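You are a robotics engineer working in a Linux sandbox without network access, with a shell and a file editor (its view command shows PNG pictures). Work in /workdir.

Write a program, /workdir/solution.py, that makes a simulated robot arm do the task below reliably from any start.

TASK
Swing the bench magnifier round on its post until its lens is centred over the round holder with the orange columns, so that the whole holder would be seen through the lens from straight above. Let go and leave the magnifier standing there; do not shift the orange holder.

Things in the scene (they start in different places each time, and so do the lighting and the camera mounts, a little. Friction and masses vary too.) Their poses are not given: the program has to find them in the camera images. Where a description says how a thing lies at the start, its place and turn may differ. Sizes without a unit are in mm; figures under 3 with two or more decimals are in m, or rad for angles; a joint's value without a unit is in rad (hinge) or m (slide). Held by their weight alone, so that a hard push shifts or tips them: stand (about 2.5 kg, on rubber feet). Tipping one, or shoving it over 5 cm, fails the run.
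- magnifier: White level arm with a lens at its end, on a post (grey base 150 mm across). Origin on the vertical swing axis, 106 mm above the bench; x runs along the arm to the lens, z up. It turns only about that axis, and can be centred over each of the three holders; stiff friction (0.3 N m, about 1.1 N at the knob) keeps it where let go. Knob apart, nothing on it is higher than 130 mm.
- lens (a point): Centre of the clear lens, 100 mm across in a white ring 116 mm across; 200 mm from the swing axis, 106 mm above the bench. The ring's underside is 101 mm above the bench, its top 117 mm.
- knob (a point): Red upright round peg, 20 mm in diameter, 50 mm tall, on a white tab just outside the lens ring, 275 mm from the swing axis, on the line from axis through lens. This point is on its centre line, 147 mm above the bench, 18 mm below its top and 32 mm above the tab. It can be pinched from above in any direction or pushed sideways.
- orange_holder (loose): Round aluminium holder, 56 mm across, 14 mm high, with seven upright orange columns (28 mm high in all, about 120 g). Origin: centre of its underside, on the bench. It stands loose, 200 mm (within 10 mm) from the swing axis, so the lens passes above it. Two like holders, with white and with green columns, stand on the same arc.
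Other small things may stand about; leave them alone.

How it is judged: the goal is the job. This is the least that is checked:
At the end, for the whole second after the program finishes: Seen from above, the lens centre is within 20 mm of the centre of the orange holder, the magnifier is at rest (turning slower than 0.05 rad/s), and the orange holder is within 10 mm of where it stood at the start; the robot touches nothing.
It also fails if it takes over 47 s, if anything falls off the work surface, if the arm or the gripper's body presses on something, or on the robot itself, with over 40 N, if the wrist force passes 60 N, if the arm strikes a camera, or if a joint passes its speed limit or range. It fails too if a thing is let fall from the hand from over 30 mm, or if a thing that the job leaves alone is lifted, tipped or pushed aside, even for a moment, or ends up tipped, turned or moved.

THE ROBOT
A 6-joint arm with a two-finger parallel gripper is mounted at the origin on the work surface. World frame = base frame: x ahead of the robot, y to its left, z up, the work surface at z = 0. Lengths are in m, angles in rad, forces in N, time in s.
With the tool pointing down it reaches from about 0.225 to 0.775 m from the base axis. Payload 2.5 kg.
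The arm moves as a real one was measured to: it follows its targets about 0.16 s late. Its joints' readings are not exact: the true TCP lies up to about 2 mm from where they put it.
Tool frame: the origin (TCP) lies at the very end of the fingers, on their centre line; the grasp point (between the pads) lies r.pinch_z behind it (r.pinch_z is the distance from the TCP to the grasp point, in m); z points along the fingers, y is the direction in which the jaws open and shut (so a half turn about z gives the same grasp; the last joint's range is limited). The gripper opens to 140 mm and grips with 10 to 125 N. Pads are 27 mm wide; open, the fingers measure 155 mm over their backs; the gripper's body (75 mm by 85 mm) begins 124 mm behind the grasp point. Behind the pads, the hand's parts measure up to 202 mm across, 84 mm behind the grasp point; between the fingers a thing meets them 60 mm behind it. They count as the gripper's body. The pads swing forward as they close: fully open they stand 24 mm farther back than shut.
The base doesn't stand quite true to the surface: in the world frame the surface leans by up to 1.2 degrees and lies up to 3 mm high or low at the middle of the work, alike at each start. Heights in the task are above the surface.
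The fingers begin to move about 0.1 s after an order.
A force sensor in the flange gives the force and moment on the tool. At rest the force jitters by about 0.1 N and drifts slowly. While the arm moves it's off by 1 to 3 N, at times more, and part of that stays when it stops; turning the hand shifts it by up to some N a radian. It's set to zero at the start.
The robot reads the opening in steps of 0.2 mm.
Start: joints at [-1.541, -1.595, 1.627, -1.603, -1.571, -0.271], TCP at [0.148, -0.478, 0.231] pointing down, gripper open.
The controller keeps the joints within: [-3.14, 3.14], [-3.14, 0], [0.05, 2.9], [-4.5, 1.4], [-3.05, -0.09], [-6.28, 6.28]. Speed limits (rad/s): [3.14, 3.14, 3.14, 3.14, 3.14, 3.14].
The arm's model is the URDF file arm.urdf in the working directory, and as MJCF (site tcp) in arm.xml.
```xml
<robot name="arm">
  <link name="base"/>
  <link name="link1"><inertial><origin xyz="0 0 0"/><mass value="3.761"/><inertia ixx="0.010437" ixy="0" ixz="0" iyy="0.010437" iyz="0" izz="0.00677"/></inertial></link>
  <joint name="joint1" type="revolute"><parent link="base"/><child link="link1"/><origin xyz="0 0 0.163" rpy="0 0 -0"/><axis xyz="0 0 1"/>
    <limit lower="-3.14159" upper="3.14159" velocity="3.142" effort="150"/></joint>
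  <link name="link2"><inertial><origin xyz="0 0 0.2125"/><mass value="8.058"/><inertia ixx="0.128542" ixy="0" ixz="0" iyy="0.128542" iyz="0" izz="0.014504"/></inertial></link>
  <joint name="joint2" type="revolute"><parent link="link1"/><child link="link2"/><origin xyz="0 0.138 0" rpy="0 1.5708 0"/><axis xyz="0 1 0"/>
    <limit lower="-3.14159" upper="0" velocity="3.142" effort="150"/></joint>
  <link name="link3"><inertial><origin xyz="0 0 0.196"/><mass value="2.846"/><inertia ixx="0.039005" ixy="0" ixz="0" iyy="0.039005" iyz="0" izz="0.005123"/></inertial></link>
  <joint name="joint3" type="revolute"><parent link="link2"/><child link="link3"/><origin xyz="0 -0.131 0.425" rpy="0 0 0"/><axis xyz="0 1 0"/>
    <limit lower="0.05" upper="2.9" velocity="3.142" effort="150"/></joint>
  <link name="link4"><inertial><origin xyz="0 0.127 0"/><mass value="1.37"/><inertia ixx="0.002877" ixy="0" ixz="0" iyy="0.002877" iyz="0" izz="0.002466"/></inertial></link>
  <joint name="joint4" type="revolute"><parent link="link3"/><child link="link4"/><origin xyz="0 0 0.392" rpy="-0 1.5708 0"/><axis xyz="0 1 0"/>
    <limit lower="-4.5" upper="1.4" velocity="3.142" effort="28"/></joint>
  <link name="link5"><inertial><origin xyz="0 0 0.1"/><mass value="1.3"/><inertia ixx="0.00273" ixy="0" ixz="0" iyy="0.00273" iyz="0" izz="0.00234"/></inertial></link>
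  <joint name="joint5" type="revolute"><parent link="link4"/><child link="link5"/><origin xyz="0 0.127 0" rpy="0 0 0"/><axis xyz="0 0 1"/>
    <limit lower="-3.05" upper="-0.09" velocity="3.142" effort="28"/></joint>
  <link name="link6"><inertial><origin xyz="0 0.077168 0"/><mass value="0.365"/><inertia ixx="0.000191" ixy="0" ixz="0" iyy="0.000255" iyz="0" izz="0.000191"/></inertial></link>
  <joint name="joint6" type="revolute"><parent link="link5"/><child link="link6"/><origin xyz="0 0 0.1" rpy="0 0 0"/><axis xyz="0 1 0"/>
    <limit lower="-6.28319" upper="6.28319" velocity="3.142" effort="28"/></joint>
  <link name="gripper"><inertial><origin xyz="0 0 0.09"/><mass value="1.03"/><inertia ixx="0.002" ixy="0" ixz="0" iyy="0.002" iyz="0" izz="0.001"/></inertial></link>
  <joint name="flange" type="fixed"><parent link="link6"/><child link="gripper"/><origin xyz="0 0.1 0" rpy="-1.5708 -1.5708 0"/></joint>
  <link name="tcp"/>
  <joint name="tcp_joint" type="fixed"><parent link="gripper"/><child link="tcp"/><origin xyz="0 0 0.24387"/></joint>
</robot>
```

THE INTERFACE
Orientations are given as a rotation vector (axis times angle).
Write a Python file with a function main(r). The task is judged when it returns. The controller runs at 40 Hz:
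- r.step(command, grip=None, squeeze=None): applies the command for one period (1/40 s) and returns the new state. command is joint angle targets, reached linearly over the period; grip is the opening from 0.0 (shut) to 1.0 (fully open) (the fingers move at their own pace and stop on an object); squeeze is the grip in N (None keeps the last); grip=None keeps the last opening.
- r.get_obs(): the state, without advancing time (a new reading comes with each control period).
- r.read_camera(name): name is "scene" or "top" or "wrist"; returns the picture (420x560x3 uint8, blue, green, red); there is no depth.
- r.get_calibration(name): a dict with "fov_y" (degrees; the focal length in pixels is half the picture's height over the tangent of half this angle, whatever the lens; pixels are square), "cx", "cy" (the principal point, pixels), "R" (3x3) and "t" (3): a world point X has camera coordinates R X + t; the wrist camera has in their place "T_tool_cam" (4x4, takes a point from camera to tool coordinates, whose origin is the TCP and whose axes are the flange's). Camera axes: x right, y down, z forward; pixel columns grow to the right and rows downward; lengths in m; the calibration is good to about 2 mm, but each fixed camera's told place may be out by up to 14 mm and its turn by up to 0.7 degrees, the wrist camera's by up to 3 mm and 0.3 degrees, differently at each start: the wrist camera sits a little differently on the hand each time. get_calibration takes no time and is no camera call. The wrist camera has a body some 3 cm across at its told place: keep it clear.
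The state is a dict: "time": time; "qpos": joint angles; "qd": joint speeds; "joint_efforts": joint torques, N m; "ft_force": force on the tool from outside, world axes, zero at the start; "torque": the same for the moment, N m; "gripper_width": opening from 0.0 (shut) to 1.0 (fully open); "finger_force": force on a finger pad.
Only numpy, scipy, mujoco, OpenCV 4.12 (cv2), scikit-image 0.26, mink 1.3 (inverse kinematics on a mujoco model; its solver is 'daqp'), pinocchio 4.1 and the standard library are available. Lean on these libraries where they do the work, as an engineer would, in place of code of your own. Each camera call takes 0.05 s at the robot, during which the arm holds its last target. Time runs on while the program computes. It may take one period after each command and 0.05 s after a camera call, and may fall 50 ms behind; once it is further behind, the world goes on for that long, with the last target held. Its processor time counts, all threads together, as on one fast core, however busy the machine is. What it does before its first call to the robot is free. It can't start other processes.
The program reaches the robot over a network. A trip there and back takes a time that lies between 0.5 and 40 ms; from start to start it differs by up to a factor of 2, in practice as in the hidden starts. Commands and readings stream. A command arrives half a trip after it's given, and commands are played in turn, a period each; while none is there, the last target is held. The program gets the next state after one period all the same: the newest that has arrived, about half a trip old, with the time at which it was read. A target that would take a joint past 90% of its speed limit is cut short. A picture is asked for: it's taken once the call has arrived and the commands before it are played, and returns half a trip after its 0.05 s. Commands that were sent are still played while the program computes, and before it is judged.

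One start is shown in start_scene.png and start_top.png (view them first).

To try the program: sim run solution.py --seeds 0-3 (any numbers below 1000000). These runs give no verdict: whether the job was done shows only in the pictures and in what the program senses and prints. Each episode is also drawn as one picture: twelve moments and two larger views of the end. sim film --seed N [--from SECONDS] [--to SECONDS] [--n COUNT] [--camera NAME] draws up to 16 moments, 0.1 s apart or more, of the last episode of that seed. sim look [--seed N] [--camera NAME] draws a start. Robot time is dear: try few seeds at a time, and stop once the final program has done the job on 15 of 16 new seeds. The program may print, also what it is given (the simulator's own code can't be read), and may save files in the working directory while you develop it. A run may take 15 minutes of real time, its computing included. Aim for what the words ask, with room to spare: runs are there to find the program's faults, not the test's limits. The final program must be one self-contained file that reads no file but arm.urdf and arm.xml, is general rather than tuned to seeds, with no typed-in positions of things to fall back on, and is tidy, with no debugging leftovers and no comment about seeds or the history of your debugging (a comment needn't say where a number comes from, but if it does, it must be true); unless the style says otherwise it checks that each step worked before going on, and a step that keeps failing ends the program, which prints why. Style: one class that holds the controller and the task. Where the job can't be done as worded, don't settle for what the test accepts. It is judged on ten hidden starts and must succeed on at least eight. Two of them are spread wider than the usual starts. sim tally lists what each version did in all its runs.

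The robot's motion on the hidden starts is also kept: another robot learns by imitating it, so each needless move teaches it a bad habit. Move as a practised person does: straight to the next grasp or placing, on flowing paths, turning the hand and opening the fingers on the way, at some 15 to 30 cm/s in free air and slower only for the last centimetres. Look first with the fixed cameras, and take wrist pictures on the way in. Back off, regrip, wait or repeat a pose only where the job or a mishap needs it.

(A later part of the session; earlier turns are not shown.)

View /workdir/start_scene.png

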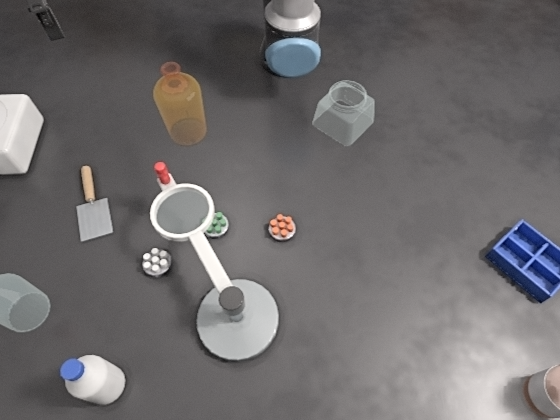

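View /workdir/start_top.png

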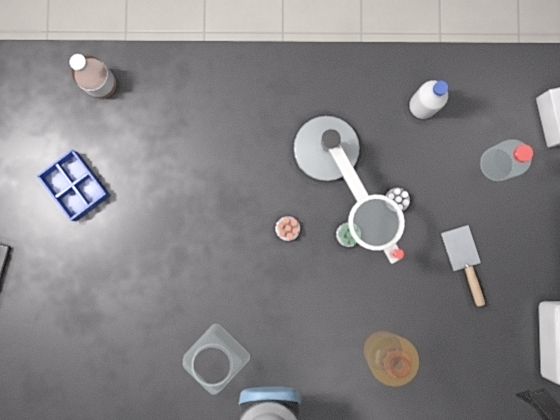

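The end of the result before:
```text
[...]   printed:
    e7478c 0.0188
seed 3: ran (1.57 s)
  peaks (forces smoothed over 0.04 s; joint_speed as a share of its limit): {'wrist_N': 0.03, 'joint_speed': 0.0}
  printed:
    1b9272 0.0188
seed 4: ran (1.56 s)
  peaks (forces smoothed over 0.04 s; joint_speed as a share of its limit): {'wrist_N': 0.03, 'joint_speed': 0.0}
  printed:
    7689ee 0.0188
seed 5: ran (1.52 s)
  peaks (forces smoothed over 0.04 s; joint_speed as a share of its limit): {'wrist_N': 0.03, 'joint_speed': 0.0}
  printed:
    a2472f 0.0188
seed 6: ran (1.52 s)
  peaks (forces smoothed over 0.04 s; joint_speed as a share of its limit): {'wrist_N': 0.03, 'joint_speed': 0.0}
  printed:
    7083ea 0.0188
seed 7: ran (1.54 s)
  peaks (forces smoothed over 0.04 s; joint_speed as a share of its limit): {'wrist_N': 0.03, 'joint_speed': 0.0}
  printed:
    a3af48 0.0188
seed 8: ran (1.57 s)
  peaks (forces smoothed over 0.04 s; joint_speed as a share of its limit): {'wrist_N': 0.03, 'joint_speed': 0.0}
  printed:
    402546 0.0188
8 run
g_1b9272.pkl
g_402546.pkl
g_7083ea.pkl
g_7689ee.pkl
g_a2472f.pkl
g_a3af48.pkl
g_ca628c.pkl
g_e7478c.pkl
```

```bash
cd /workdir; i=1; for h in ca628c e7478c 1b9272 7689ee a2472f 7083ea a3af48 402546; do mv data/g_$h.pkl data/s$i.pkl; i=$((i+1)); done
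cat > /tmp/a.py <<'E'
import pickle,cv2,numpy as np
np.set_printoptions(precision=3,suppress=True)
rows=[]
def bp(c,uv,z):
    f=210/np.tan(np.radians(c['fov_y'])/2);C=-c['R'].T@c['t'];d=c['R'].T@np.array([(uv[0]-c['cx'])/f,(uv[1]-c['cy'])/f,1]);return C+d*(z-C[2])/d[2]
def pr(c,X):
    f=210/np.tan(np.radians(c['fov_y'])/2);p=c['R']@X+c['t'];return p[:2]/p[2]*f+[c['cx'],c['cy']]
for s in range(1,9):
    d=pickle.load(open(f'data/s{s}.pkl','rb'))
    print([(-d[n][1]['R'].T@d[n][1]['t'],round(d[n][1]['fov_y'],1)) for n in('top','scene')],d['wrist'][1]['T_tool_cam'][:3,3])
    if s in(1,4,6,8):
        row=[]
        for n in('top','scene'):
            u,v=pr(d[n][1],np.array([.48,0.0,.05])).astype(int)
            row.append(cv2.resize(d[n][0][v-110:v+110,u-130:u+130],None,fx=3,fy=3,interpolation=cv2.INTER_CUBIC))
        rows.append(np.hstack(row))
cv2.imwrite('/tmp/z1.png',np.vstack(rows[:2]));cv2.imwrite('/tmp/z2.png',np.vstack(rows[2:]))
d=pickle.load(open(f'data/s1.pkl','rb'))
def tri(a,b):
    A=np.zeros((3,3));B=np.zeros(3)
    for n,uv in(('top',a),('scene',b)):
        c=d[n][1];C=-c['R'].T@c['t'];v=bp(c,uv,0)-C;v/=np.linalg.norm(v);M=np.eye(3)-np.outer(v,v);A+=M;B+=M@C
    return np.linalg.solve(A,B)
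print('amber top',tri((393,359),(151,60)),'jar',tri((206,368),(332,78)),'knob',tri((266,242),(286,158)),'cap',tri((180,144),(405,266)),'redcap',tri((468,151),(35,277)),'or',tri((160,237),(400,195)))
E
python3 /tmp/a.py
```

View /tmp/z1.png

View /tmp/z2.png

```text
[(array([ 0.47 , -0.001,  1.302]), 40.4), (array([ 0.953, -0.046,  0.793]), 51.6)] [ 0.074  0.023 -0.224]
[(array([0.488, 0.012, 1.316]), 40.4), (array([ 0.963, -0.015,  0.816]), 51.6)] [ 0.074  0.023 -0.224]
[(array([ 0.5  , -0.004,  1.315]), 40.4), (array([ 0.965, -0.028,  0.818]), 51.6)] [ 0.074  0.023 -0.224]
[(array([ 0.472, -0.015,  1.302]), 40.4), (array([ 0.962, -0.005,  0.825]), 51.6)] [ 0.074  0.023 -0.224]
[(array([0.484, 0.008, 1.292]), 40.4), (array([ 0.957, -0.034,  0.821]), 51.6)] [ 0.074  0.023 -0.224]
[(array([ 0.507, -0.016,  1.3  ]), 40.4), (array([ 0.95 , -0.026,  0.83 ]), 51.6)] [ 0.074  0.023 -0.224]
[(array([ 0.464, -0.015,  1.288]), 40.4), (array([ 0.939, -0.038,  0.795]), 51.6)] [ 0.074  0.023 -0.224]
[(array([0.506, 0.001, 1.304]), 40.4), (array([ 0.985, -0.023,  0.794]), 51.6)] [ 0.074  0.023 -0.224]
amber top [ 0.249 -0.237  0.186] jar [0.213 0.14  0.066] knob [0.478 0.007 0.134] cap [0.691 0.191 0.081] redcap [ 0.663 -0.419  0.124] or [ 0.494  0.253 -0.015]
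```

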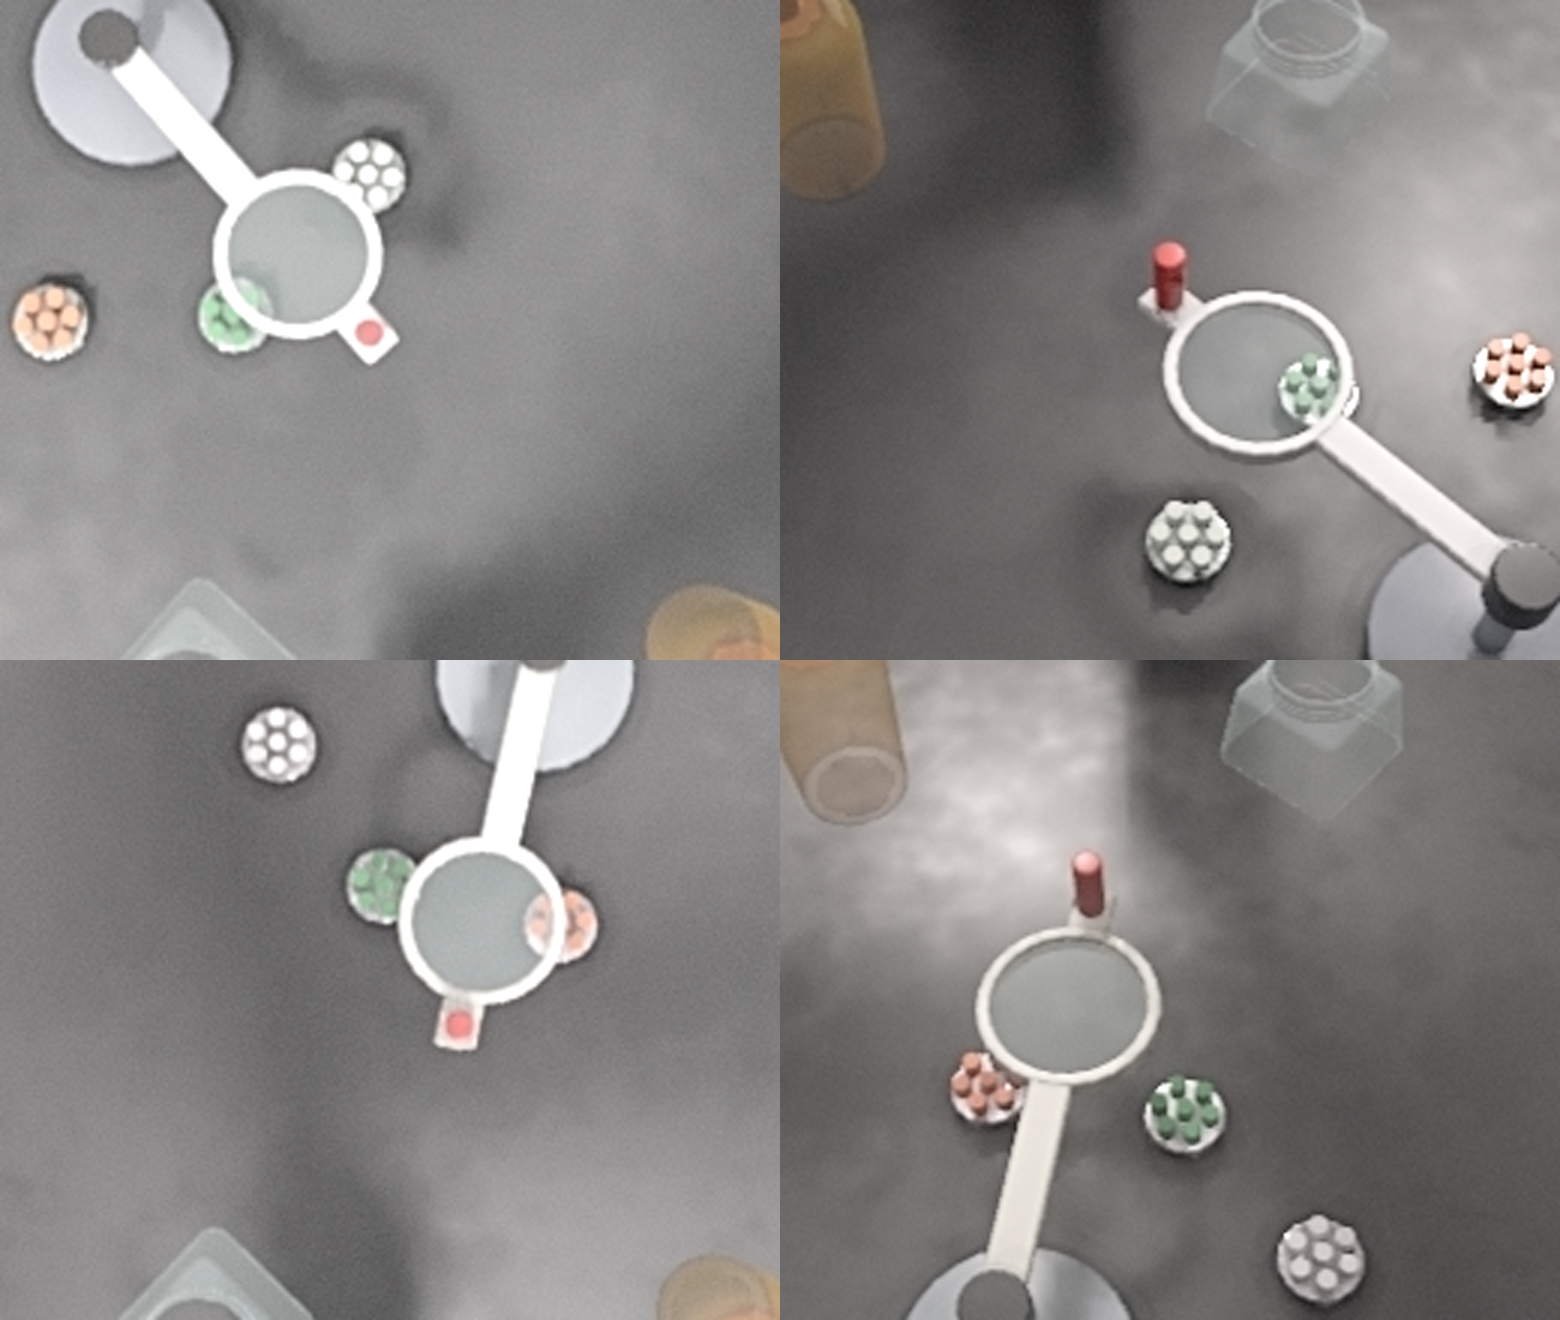

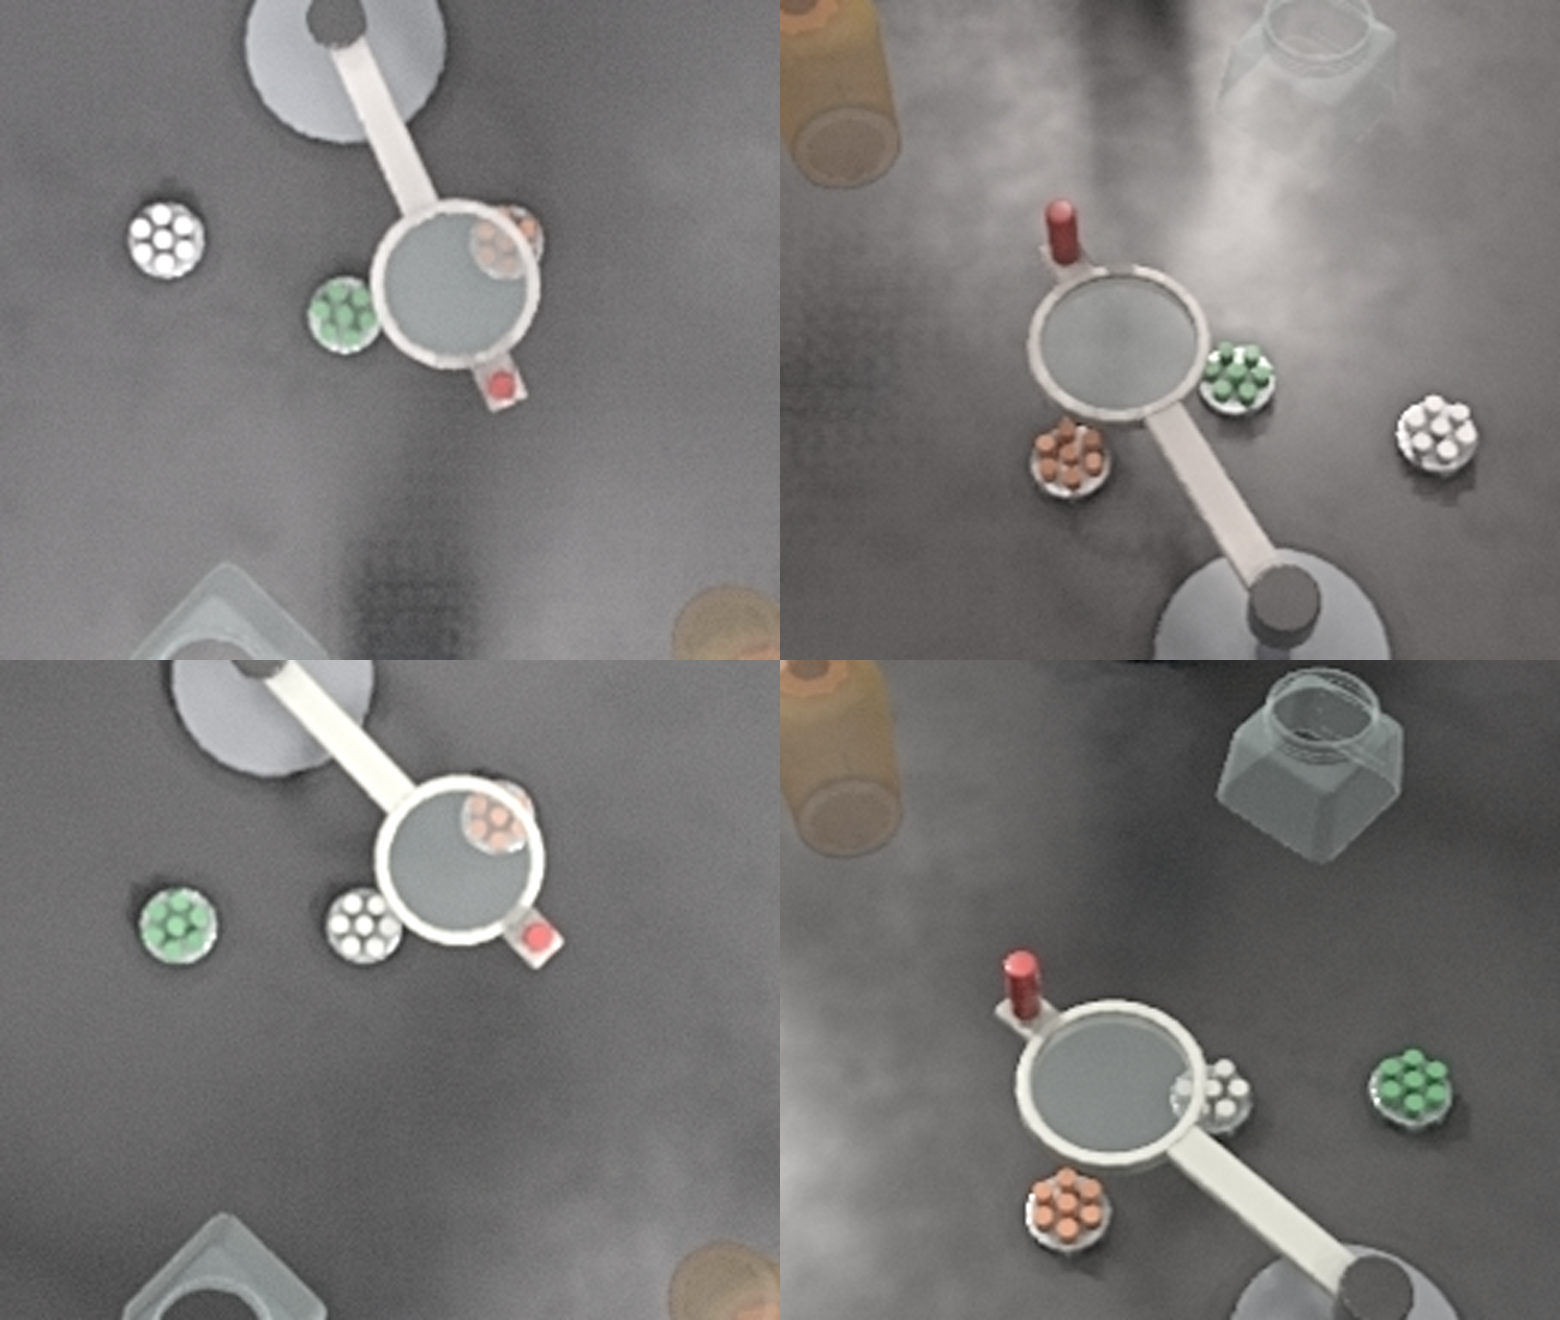

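```bash
cd /workdir; cat > solution.py <<'E'
"""Swing the bench magnifier until its lens is centred over the orange holder.

The fixed cameras find the magnifier and the holder, and a wrist picture on the way
in refines both. The fingers close round the knob with a little play, as on a crank
handle, so that they drive it along its arc but cannot drag or tip the stand. With
the jaws along the arc the wrist camera looks down through the lens, and checks the
result before and after letting go.

A magnifier pose is (x, y, bench, heading): the foot of the swing axis in the world
frame, and the direction from the axis to the lens.
"""
from types import SimpleNamespace

import cv2
import mink
import mujoco
import numpy as np
from scipy.interpolate import BPoly
from scipy.optimize import least_squares

# The magnifier and the holder; heights are above the bench.
LENS_REACH, KNOB_REACH = 0.200, 0.275
RING_INNER, RING_OUTER = 0.050, 0.058
RING_BOTTOM, RING_TOP = 0.101, 0.117
ARM_HALF_WIDTH, ARM_HEIGHT = 0.012, 0.109
KNOB_RADIUS, KNOB_FOOT, KNOB_TOP = 0.010, 0.115, 0.165
COLUMNS_RADIUS, COLUMNS_HEIGHT = 0.024, 0.025

# The hand.
PERIOD = 1 / 40
FULL_OPENING = 0.140
CLEAR_OPENING = 0.064
PLAY = 0.001            # between the knob and each pad
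SQUEEZE = 10.0
GRASP_HEIGHT = 0.134    # of the fingertips
CLEAR_HEIGHT = 0.200
TRAVEL_HEIGHT = 0.290
TRAVEL_SPEED, SWING_SPEED, LIFT_SPEED = 0.30, 0.18, 0.16
ACCELERATION = 0.45
FORCE_LIMIT = 10.0
PICTURE_AGE = 0.05      # when the camera call returns

# How far the lens may be from the holder along the arc, and how often a step is tried.
AIM, ACCEPT = 0.004, 0.008
TRIES = 3


class StepFailed(Exception):
    pass


class MagnifierSwing:
    def __init__(self, robot):
        cv2.setNumThreads(1)
        self.robot = robot
        model = mujoco.MjModel.from_xml_path("arm.xml")
        self.commanded = mink.Configuration(model)
        self.measured = mink.Configuration(model)
        self.tcp_task = mink.FrameTask("tcp", "site", position_cost=1.0, orientation_cost=0.5)
        self.joint_limits = [mink.ConfigurationLimit(model)]

        self.state = robot.get_obs()
        self.commanded.update(np.array(self.state["qpos"]))
        tcp = self.commanded.get_transform_frame_to_world("tcp", "site")
        self.position = tcp.translation().copy()
        tool_x = tcp.rotation().as_matrix()[:, 0]
        self.yaw = np.arctan2(tool_x[1], tool_x[0])

        self.pose = None    # the magnifier, as last seen
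        self.turn = None    # the angle that it has still to be swung by

    # ------------------------------------------------------------------ the task

    def run(self):
        for _ in range(TRIES):
            try:
                if self.pose is None:
                    self.survey()
                self.reach_knob()
                self.close_round_knob()
                self.swing_to_holder()
                self.let_go()
                self.confirm()
                return
            except StepFailed as failure:
                print(f"Step failed: {failure}")
                if self.pose is not None:
                    self.let_go()
        print(f"Giving up after {TRIES} tries.")

    def survey(self):
        """Find the magnifier and the holder with the fixed cameras."""
        views = [self.take_view(name) for name in ("top", "scene")]
        sightings = [(view, self.find_magnifier(view)) for view in views]
        sightings = [(view, pose) for view, pose in sightings if pose is not None]
        if not sightings:
            raise StepFailed("the fixed cameras do not show the magnifier")
        turn = self.find_holder(sightings)
        if turn is None:
            raise StepFailed("the fixed cameras do not show the orange holder")
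        self.pose, self.turn = sightings[0][1], turn

    def reach_knob(self):
        """Travel in one curve that ends straight down, with the jaws astride the knob."""
        start, start_yaw = self.position, self.yaw
        goal, goal_yaw = self.hand_pose(self.pose)
        distance = np.linalg.norm((goal - start)[:2])
        high = start[2] + (TRAVEL_HEIGHT - start[2]) * min(1.0, distance / 0.2)
        early = np.append((0.85 * start + 0.15 * goal)[:2], high)
        over = np.append(goal[:2], high)
        path = self.curve([start, early, over, over, over, goal], TRAVEL_SPEED, landing=True)

        to_go = np.linalg.norm(path - goal, axis=1)
        look = int(np.argmax(to_go < CLEAR_HEIGHT - GRASP_HEIGHT + 0.01))
        turning = self.ease(np.arange(look + 1) / max(look, 1))
        for point, share in zip(path[:look + 1], turning):
            self.move(point, start_yaw + share * (goal_yaw - start_yaw), CLEAR_OPENING)

        self.look_from_wrist()
        true_goal, true_yaw = self.hand_pose(self.pose)
        descent = path[look + 1:]
        steering = self.ease(np.arange(1, len(descent) + 1) / (0.6 * len(descent)))
        free_force = self.force()
        for point, share in zip(descent, steering):
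            self.move(point + share * (true_goal - goal), goal_yaw + share * (true_yaw - goal_yaw))
            self.guard(free_force, "coming down round the knob")

    def close_round_knob(self):
        """Close to just over the knob's width, and see that it is between the pads."""
        self.move_fingers(2 * (KNOB_RADIUS + PLAY))
        self.look_from_wrist()
        knob = self.on_magnifier(self.pose, [KNOB_REACH, 0, GRASP_HEIGHT])
        miss = np.linalg.norm(knob - self.position)
        if miss > 0.010:
            raise StepFailed(f"the knob is {miss * 1000:.0f} mm from the middle of the jaws")

    def swing_to_holder(self):
        for _ in range(TRIES):
            self.swing()
            self.look_from_wrist(need_holder=True)
            if abs(self.turn) * LENS_REACH < AIM:
                return
        raise StepFailed("the lens does not come to rest over the holder")

    def swing(self):
        """Lead the knob along its arc, turning the hand with it."""
        offset = self.position - self.pose[:3]
        begin = self.pose[3] + self.wrap(np.arctan2(offset[1], offset[0]) - self.pose[3])
        end = self.pose[3] + self.turn + np.sign(self.turn) * PLAY / KNOB_REACH
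        off_arc = self.position - self.hand_pose([*self.pose[:3], begin])[0]
        off_yaw = self.yaw - self.hand_pose([*self.pose[:3], begin])[1]
        free_force = self.force()
        for share in self.timing(abs(end - begin) * KNOB_REACH, SWING_SPEED):
            point, yaw = self.hand_pose([*self.pose[:3], begin + share * (end - begin)])
            self.move(point + (1 - share) * off_arc, yaw + (1 - share) * off_yaw)
            self.pose[3] = begin + share * (end - begin)
            self.guard(free_force, "swinging the magnifier")
        self.turn = 0.0
        self.settle()

    def let_go(self):
        """Open the fingers and, once they are off the knob, rise clear of it."""
        self.move_fingers(CLEAR_OPENING, until=2 * KNOB_RADIUS + 0.010)
        start = self.position
        rise = max(0.0, self.pose[2] + CLEAR_HEIGHT - start[2])
        for share in self.timing(rise, LIFT_SPEED):
            self.move(start + [0, 0, share * rise], self.yaw)
        self.settle()

    def confirm(self):
        self.look_from_wrist(need_holder=True)
        miss = abs(self.turn) * LENS_REACH
        if miss > ACCEPT:
            raise StepFailed(f"after letting go the lens is {miss * 1000:.0f} mm off the holder")
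        print(f"Done: along its arc the lens is {miss * 1000:.1f} mm from the holder's centre.")

    def look_from_wrist(self, need_holder=False):
        """Update the magnifier's pose and, if the holder is in view, the turn still to go."""
        view = self.take_view("wrist")
        pose = self.find_magnifier(view, expected=self.pose)
        if pose is None:
            raise StepFailed("the wrist camera does not show the magnifier")
        self.pose = pose
        turn = self.find_holder([(view, pose)], expected=self.turn)
        if turn is not None:
            self.turn = turn
        elif need_holder:
            raise StepFailed("the wrist camera does not show the orange holder")

    def hand_pose(self, pose):
        """The TCP and yaw that hold the knob: jaws along the arc, camera over the lens."""
        yaw = self.yaw + self.wrap(pose[3] + np.pi - self.yaw)
        return self.on_magnifier(pose, [KNOB_REACH, 0, GRASP_HEIGHT]), yaw

    # ------------------------------------------------------------------ motion

    def move(self, position, yaw, opening=None):
        """Command one period towards a TCP position, pointing down, with tool x at `yaw`."""
        rotation = mink.SO3.from_z_radians(yaw) @ mink.SO3.from_x_radians(np.pi)
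        self.tcp_task.set_target(mink.SE3.from_rotation_and_translation(rotation, position))
        for _ in range(2):
            velocity = mink.solve_ik(self.commanded, [self.tcp_task], PERIOD, "daqp",
                                     damping=1e-6, limits=self.joint_limits)
            self.commanded.integrate_inplace(velocity, PERIOD)
        grip = None if opening is None else opening / FULL_OPENING
        self.state = self.robot.step(self.commanded.q, grip=grip, squeeze=SQUEEZE)
        self.position, self.yaw = np.array(position), yaw

    def move_fingers(self, opening, until=None):
        """Order an opening and wait for it, or only for the fingers to open past `until`."""
        for _ in range(round(2.0 / PERIOD)):
            self.move(self.position, self.yaw, opening)
            width = self.state["gripper_width"] * FULL_OPENING
            if abs(width - opening) < 0.001 or (until is not None and width > until):
                return
        print(f"The fingers stopped at {width * 1000:.0f} mm, not {opening * 1000:.0f} mm.")

    def settle(self):
        """Let the lagging arm catch up with its last target."""
        for _ in range(round(0.5 / PERIOD)):
            self.move(self.position, self.yaw)
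            if np.abs(self.state["qd"]).max() < 0.02:
                return

    def force(self):
        return np.array(self.state["ft_force"])

    def guard(self, free_force, doing):
        push = np.linalg.norm(self.force() - free_force)
        if push > FORCE_LIMIT:
            raise StepFailed(f"met {push:.0f} N while {doing}")

    def curve(self, control_points, speed, landing=False):
        """One point per period along a Bezier curve."""
        points = BPoly(np.array(control_points)[:, None], [0, 1])(np.linspace(0, 1, 300))
        along = np.append(0, np.cumsum(np.linalg.norm(np.diff(points, axis=0), axis=1)))
        covered = self.timing(along[-1], speed, 1.8 if landing else 1.0) * along[-1]
        return np.column_stack([np.interp(covered, along, column) for column in points.T])

    def timing(self, length, speed, braking=1.0):
        """The share of `length` covered at each period; `braking` stretches the slowing down."""
        ramps = (1 + braking) / 2
        speed = min(speed, np.sqrt(max(length, 1e-4) * ACCELERATION / ramps))
        ramp = speed / ACCELERATION
        duration = max(length, 1e-4) / speed + ramps * ramp
        count = int(np.ceil(duration / PERIOD))
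        t = (np.arange(count) + 0.5) * duration / count
        covered = np.cumsum(self.ease(t / ramp) * self.ease((duration - t) / (braking * ramp)))
        return covered / covered[-1]

    @staticmethod
    def ease(x):
        x = np.clip(x, 0, 1)
        return x * x * (3 - 2 * x)

    @staticmethod
    def wrap(angle):
        return (angle + np.pi) % (2 * np.pi) - np.pi

    # ------------------------------------------------------------------ cameras

    def take_view(self, name):
        image = self.robot.read_camera(name)
        calibration = self.robot.get_calibration(name)
        if name == "wrist":
            state = self.robot.get_obs()
            self.measured.update(np.array(state["qpos"]) - PICTURE_AGE * np.array(state["qd"]))
            tool = self.measured.get_transform_frame_to_world("tcp", "site").as_matrix()
            extrinsics = np.linalg.inv(tool @ calibration["T_tool_cam"])[:3]
        else:
            extrinsics = np.column_stack([calibration["R"], calibration["t"]])
        focal = image.shape[0] / 2 / np.tan(np.radians(calibration["fov_y"]) / 2)
        intrinsics = np.array([[focal, 0, calibration["cx"]], [0, focal, calibration["cy"]], [0, 0, 1]])
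        blue, green, red = cv2.split(image.astype(np.float32))
        brightness = np.maximum(red, 60)
        return SimpleNamespace(
            projection=intrinsics @ extrinsics,
            eye=-extrinsics[:, :3].T @ extrinsics[:, 3],
            white=np.minimum(np.minimum(blue, green), red),
            red=(red - green - np.abs(green - blue)) / brightness,
            orange=np.minimum(red - green, 2 * (green - blue)) / brightness)

    @staticmethod
    def project(view, points):
        pixels = points @ view.projection[:, :3].T + view.projection[:, 3]
        return pixels[..., :2] / pixels[..., 2:]

    def sample(self, view, channel, points):
        """A channel's values at a 2-D array of world points; NaN outside the picture."""
        pixels = self.project(view, points).astype(np.float32)
        return cv2.remap(channel, pixels, None, cv2.INTER_LINEAR, borderValue=np.nan)

    @staticmethod
    def plan_view(view, channel, corner, cell, count, outside=0.0):
        """A channel laid on the level square that starts at `corner`; columns along x, rows along y."""
        cell_to_world = np.column_stack([[cell, 0, 0, 0], [0, cell, 0, 0], [*corner, 1]])
        return cv2.warpPerspective(channel, view.projection @ cell_to_world, (count, count),
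                                   flags=cv2.INTER_LINEAR | cv2.WARP_INVERSE_MAP, borderValue=outside)

    @staticmethod
    def on_magnifier(pose, points):
        """World positions of points given along the arm, across it and above the bench."""
        cos, sin = np.cos(pose[3]), np.sin(pose[3])
        return np.asarray(points) @ np.array([[cos, sin, 0], [-sin, cos, 0], [0, 0, 1]]) + pose[:3]

    # ------------------------------------------------------------------ finding the magnifier

    def find_magnifier(self, view, expected=None):
        """The magnifier's pose as this view shows it, or None."""
        if expected is not None:
            lens = self.on_magnifier(expected, [LENS_REACH, 0, RING_TOP])
            ring = self.find_rings(view, lens, 0.12)[0]
            return self.fit_edges(view, self.pose_from_lens(ring, expected[3]), fit_height=True)

        ray = view.projection[2, :3]
        middle = view.eye + ray * (RING_TOP - view.eye[2]) / ray[2]
        for ring in self.find_rings(view, middle, 0.5):
            heading = self.find_heading(view, ring)
            pose = None if heading is None else self.fit_edges(view, self.pose_from_lens(ring, heading))
            if pose is not None:
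                return pose
        return None

    def pose_from_lens(self, lens, heading):
        axis = self.on_magnifier([*lens, heading], [-LENS_REACH, 0, -RING_TOP])
        return np.append(axis, heading)

    def find_rings(self, view, middle, half_size, cell=0.0025):
        """The likeliest centres of a thin white ring of the lens's size, best first."""
        corner = middle - [half_size, half_size, 0]
        plan = self.plan_view(view, view.white, corner, cell, round(2 * half_size / cell))
        thin = cv2.morphologyEx(plan, cv2.MORPH_TOPHAT, np.ones((9, 9), np.uint8))
        radius = np.hypot(*np.mgrid[-28:29, -28:29]) * cell
        band = (radius > RING_INNER) & (radius < RING_OUTER)
        beside = (np.abs(radius - RING_INNER + 0.010) < 0.003) | (np.abs(radius - RING_OUTER - 0.009) < 0.003)
        score = cv2.filter2D(np.minimum(thin, 50), -1, band / band.sum() - beside / beside.sum(),
                             borderType=cv2.BORDER_CONSTANT)
        centres = []
        for _ in range(4):
            peak = cv2.minMaxLoc(score)[3]
            centres.append(corner + [peak[0] * cell, peak[1] * cell, 0])
            cv2.circle(score, peak, 10, -1e9, -1)
        return centres

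    def find_heading(self, view, ring):
        """The direction from a ring's centre to the red knob beside it, or None."""
        headings = np.radians(np.arange(0, 360, 1.0))
        directions = np.column_stack([np.cos(headings), np.sin(headings), 0 * headings])
        up_knob = np.outer(np.linspace(KNOB_FOOT + 0.015, KNOB_TOP, 8) - RING_TOP, [0, 0, 1])
        points = ring + (KNOB_REACH - LENS_REACH) * directions[:, None] + up_knob
        redness = np.nan_to_num(self.sample(view, view.red, points)).mean(axis=1)
        if redness.max() < 0.12:
            return None
        near_peak = np.abs(self.wrap(headings - headings[redness.argmax()])) < 0.3
        weights = near_peak * np.maximum(redness - redness.max() / 2, 0)
        return np.angle(weights @ np.exp(1j * headings))

    def outline(self, view, pose):
        """Points on the silhouette of the ring and the arm, and their outward normals."""
        angles = np.radians(np.r_[25:160:3, 203:338:3])
        ring_normals = np.column_stack([np.cos(angles), np.sin(angles), 0 * angles])
        ring = RING_OUTER * ring_normals + [LENS_REACH, 0, RING_TOP]
        to_eye = view.eye - self.on_magnifier(pose, ring)
        wall_seen = np.sum(to_eye * self.on_magnifier([0, 0, 0, pose[3]], ring_normals), axis=1) > 0
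        ring[wall_seen, 2] = RING_BOTTOM
        arm = [[x, side * ARM_HALF_WIDTH, ARM_HEIGHT] for side in (-1, 1) for x in np.linspace(0.035, 0.132, 20)]
        arm_normals = [[0, np.sign(point[1]), 0] for point in arm]
        return np.vstack([ring, arm]), np.vstack([ring_normals, arm_normals])

    def fit_edges(self, view, pose, fit_height=False):
        """Refine a pose by laying the outline on the picture's edges; None if they disagree."""
        first_heading = pose[3]
        points, normals = self.outline(view, pose)
        free = [0, 1, 2, 3] if fit_height else [0, 1, 3]
        for search in (0.010, 0.006, 0.004):
            offsets = np.linspace(-search, search, 33)
            lines = self.on_magnifier(pose, points[:, None] + offsets[:, None] * normals[:, None])
            profiles = cv2.GaussianBlur(self.sample(view, view.white, lines), (5, 1), 0)
            drops = np.nan_to_num(profiles[:, :-4] - profiles[:, 4:]) / (offsets[4] - offsets[0])
            found = drops.max(axis=1) > 4000
            if found.sum() < 45:
                return None
            edges = self.project(view, lines[np.arange(len(points)), drops.argmax(axis=1) + 2])[found]
            tangents = self.on_magnifier(pose, points + 0.001 * np.cross(normals, [0, 0, 1]))
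            along = (self.project(view, tangents) - self.project(view, self.on_magnifier(pose, points)))[found]
            across = along[:, ::-1] * [1, -1] / np.linalg.norm(along, axis=1, keepdims=True)

            def misfit(values):
                trial = pose.copy()
                trial[free] = values
                gaps = self.project(view, self.on_magnifier(trial, points[found])) - edges
                return np.append(np.sum(gaps * across, axis=1), 10 * (trial[3] - first_heading))

            fit = least_squares(misfit, pose[free], loss="soft_l1", f_scale=0.4, max_nfev=8)
            pose[free] = fit.x
        return pose if np.sum(np.abs(fit.fun) < 1.2) >= 45 else None

    # ------------------------------------------------------------------ finding the holder

    def find_holder(self, sightings, expected=None, cell=0.0015):
        """The angle about the swing axis from the lens to the orange holder, or None.

        Each view is laid out in the magnifier's frame as that view shows it, so errors in the
        cameras' told places cancel.
        """
        if expected is None:
            middle, half_size = np.zeros(2), LENS_REACH + 0.05
        else:
            middle, half_size = LENS_REACH * np.array([np.cos(expected), np.sin(expected)]), 0.06
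        steps = np.arange(-half_size, half_size, cell)
        x, y = np.meshgrid(middle[0] + steps, middle[1] + steps)
        grid = np.dstack([x, y, np.full_like(x, COLUMNS_HEIGHT)])
        evidence = np.mean([self.orange_evidence(view, pose, grid) for view, pose in sightings], axis=0)

        radius = np.hypot(*np.mgrid[-20:21, -20:21]) * cell
        disc = np.clip((COLUMNS_RADIUS - radius) / cell + 0.5, 0, 1)
        score = cv2.filter2D(evidence, -1, disc / disc.sum(), borderType=cv2.BORDER_CONSTANT)
        score[np.abs(np.hypot(x, y) - LENS_REACH) > 0.02] = -1
        if score.max() < (0.2 if expected is None else 0.4):
            return None
        weights = np.maximum(score - score.max() + 0.04, 0)
        peak = score.argmax()
        weights[np.hypot(x - x.flat[peak], y - y.flat[peak]) > 0.015] = 0
        return np.arctan2(np.sum(weights * y), np.sum(weights * x))

    def orange_evidence(self, view, pose, grid):
        """For each grid point: 1 if among orange columns, -1 if not, 0 if the view cannot tell."""
        world = self.on_magnifier(pose, grid)
        orange = self.sample(view, view.orange, world)
        mask = (np.nan_to_num(orange) > 0.09).astype(np.uint8)
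        mask = cv2.morphologyEx(mask, cv2.MORPH_CLOSE, cv2.getStructuringElement(cv2.MORPH_ELLIPSE, (11, 11)))

        eye = self.on_magnifier([0, 0, 0, -pose[3]], view.eye - pose[:3])
        hidden = np.isnan(orange)
        for height in (RING_BOTTOM, RING_TOP):
            crossing = grid + (eye - grid) * (height - COLUMNS_HEIGHT) / (eye[2] - COLUMNS_HEIGHT)
            along, across = crossing[..., 0], np.abs(crossing[..., 1])
            from_lens = np.hypot(along - LENS_REACH, across)
            on_arm_or_tab = (across < ARM_HALF_WIDTH + 0.004) & (along > 0) & (along < KNOB_REACH + 0.02)
            hidden |= (from_lens > RING_INNER - 0.002) & ((from_lens < RING_OUTER + 0.002) | on_arm_or_tab)
        return np.where(mask > 0, 1.0, np.where(hidden, 0.0, -1.0)).astype(np.float32)


def main(r):
    MagnifierSwing(r).run()
E
cat > off.py <<'E'
import pickle,cv2,numpy as np,time,sys,glob
import solution as S
np.set_printoptions(precision=4,suppress=True,linewidth=160)
class R:
    def __init__(s,d): s.d=d
    def get_obs(s): return s.d['obs']
    def read_camera(s,n): return s.d[n][0]
    def get_calibration(s,n): return s.d[n][1]
def draw(m,img,v,p,turn,k=2,h=100):
    c=m.project(v,m.on_magnifier(p,[.15,0,.1]))
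    o=np.clip(c-h,0,[560-2*h,420-2*h]).astype(int) if h<210 else np.zeros(2,int)
    im=cv2.resize(img[o[1]:o[1]+2*h,o[0]:o[0]+(2*h if h<210 else 560)],None,fx=k,fy=k,interpolation=cv2.INTER_CUBIC)
    def dots(P,col):
        for u in m.project(v,m.on_magnifier(p,P)): cv2.circle(im,tuple(np.round((u-o+.5)*k-.5).astype(int).tolist()),1,col,-1)
    dots(m.outline(v,p)[0][::2],(255,0,0)); a=np.linspace(0,6.28,20); C=np.c_[np.cos(a),np.sin(a),0*a]
    dots(C*.01+[.275,0,.165],(0,255,0)); dots(C*.018+[0,0,.13],(0,255,0))
    if turn is not None: dots(C*.028+[.2*np.cos(turn),.2*np.sin(turn),.02],(0,255,255))
    return im
if __name__=='__main__':
    ims=[]
    for s in range(1,9):
        d=pickle.load(open(f'data/s{s}.pkl','rb')); m=S.MagnifierSwing(R(d)); sg=[]
        t=time.process_time()
        for n in('top','scene'):
            v=m.take_view(n);p=m.find_magnifier(v)
            if p is None: print(s,n,'FAIL');continue
            sg.append((v,p))
        T=m.find_holder(sg);t=time.process_time()-t
        print(s,[p for v,p in sg],T,[m.find_holder([x]) for x in sg],round(t,3))
        for (v,p),n in zip(sg,('top','scene')): ims.append(draw(m,d[n][0],v,p,T))
    print(m.position,m.yaw)
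    while len(ims)%4: ims.append(ims[0]*0)
    cv2.imwrite('/tmp/o.png',np.vstack([np.hstack(ims[i:i+4]) for i in range(0,len(ims),4)]))
E
python3 off.py
```

View /tmp/o.png

```text
1 [array([ 0.6871,  0.194 , -0.    , -2.434 ]), array([ 0.7013,  0.1721, -0.    , -2.4544])] -1.0127126926819672 [np.float64(-1.0177618640586221), np.float64(-1.007885752438526)] 0.119
2 [array([ 0.7576,  0.0016, -0.    , -2.9511]), array([ 0.7425,  0.0097, -0.    , -2.9493])] -0.3630664300569451 [np.float64(-0.36095607666355706), np.float64(-0.36685656886009804)] 0.108
3 [array([ 0.7092, -0.0895, -0.    , -3.1186]), array([ 0.7104, -0.0776, -0.    , -3.1167])] -0.26478221280743636 [np.float64(-0.2574020798983018), np.float64(-0.2696581974119662)] 0.096
4 [array([ 0.7249, -0.1054, -0.    ,  2.9259]), array([ 0.7178, -0.1062, -0.    ,  2.9444])] 0.3237461491150538 [None, np.float64(0.3233253392901354)] 0.1
5 [array([ 0.7378,  0.1412, -0.    , -2.8819]), array([ 0.7331,  0.1387, -0.    , -2.8759])] 0.4498320876526499 [np.float64(0.44463972407614066), np.float64(0.4559928708471523)] 0.113
6 [array([ 0.6963,  0.0409, -0.    , -2.7028]), array([ 0.6974,  0.0461, -0.    , -2.7063])] 0.27504202102333886 [None, np.float64(0.2698352812826394)] 0.114
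7 [array([ 0.7267,  0.0001, -0.    , -2.8515]), array([ 0.7172,  0.0081, -0.    , -2.8606])] -0.3035362587165692 [np.float64(-0.2986425290904025), np.float64(-0.30482981865530123)] 0.106
8 [array([ 0.7155,  0.0973, -0.    , -2.3591]), array([ 0.7244,  0.0979, -0.    , -2.374 ])] 0.2604290815835644 [np.float64(0.2560839732531988), np.float64(0.2673667099772326)] 0.112
[ 0.1481 -0.4776  0.2312] -1.2700043267939278
```

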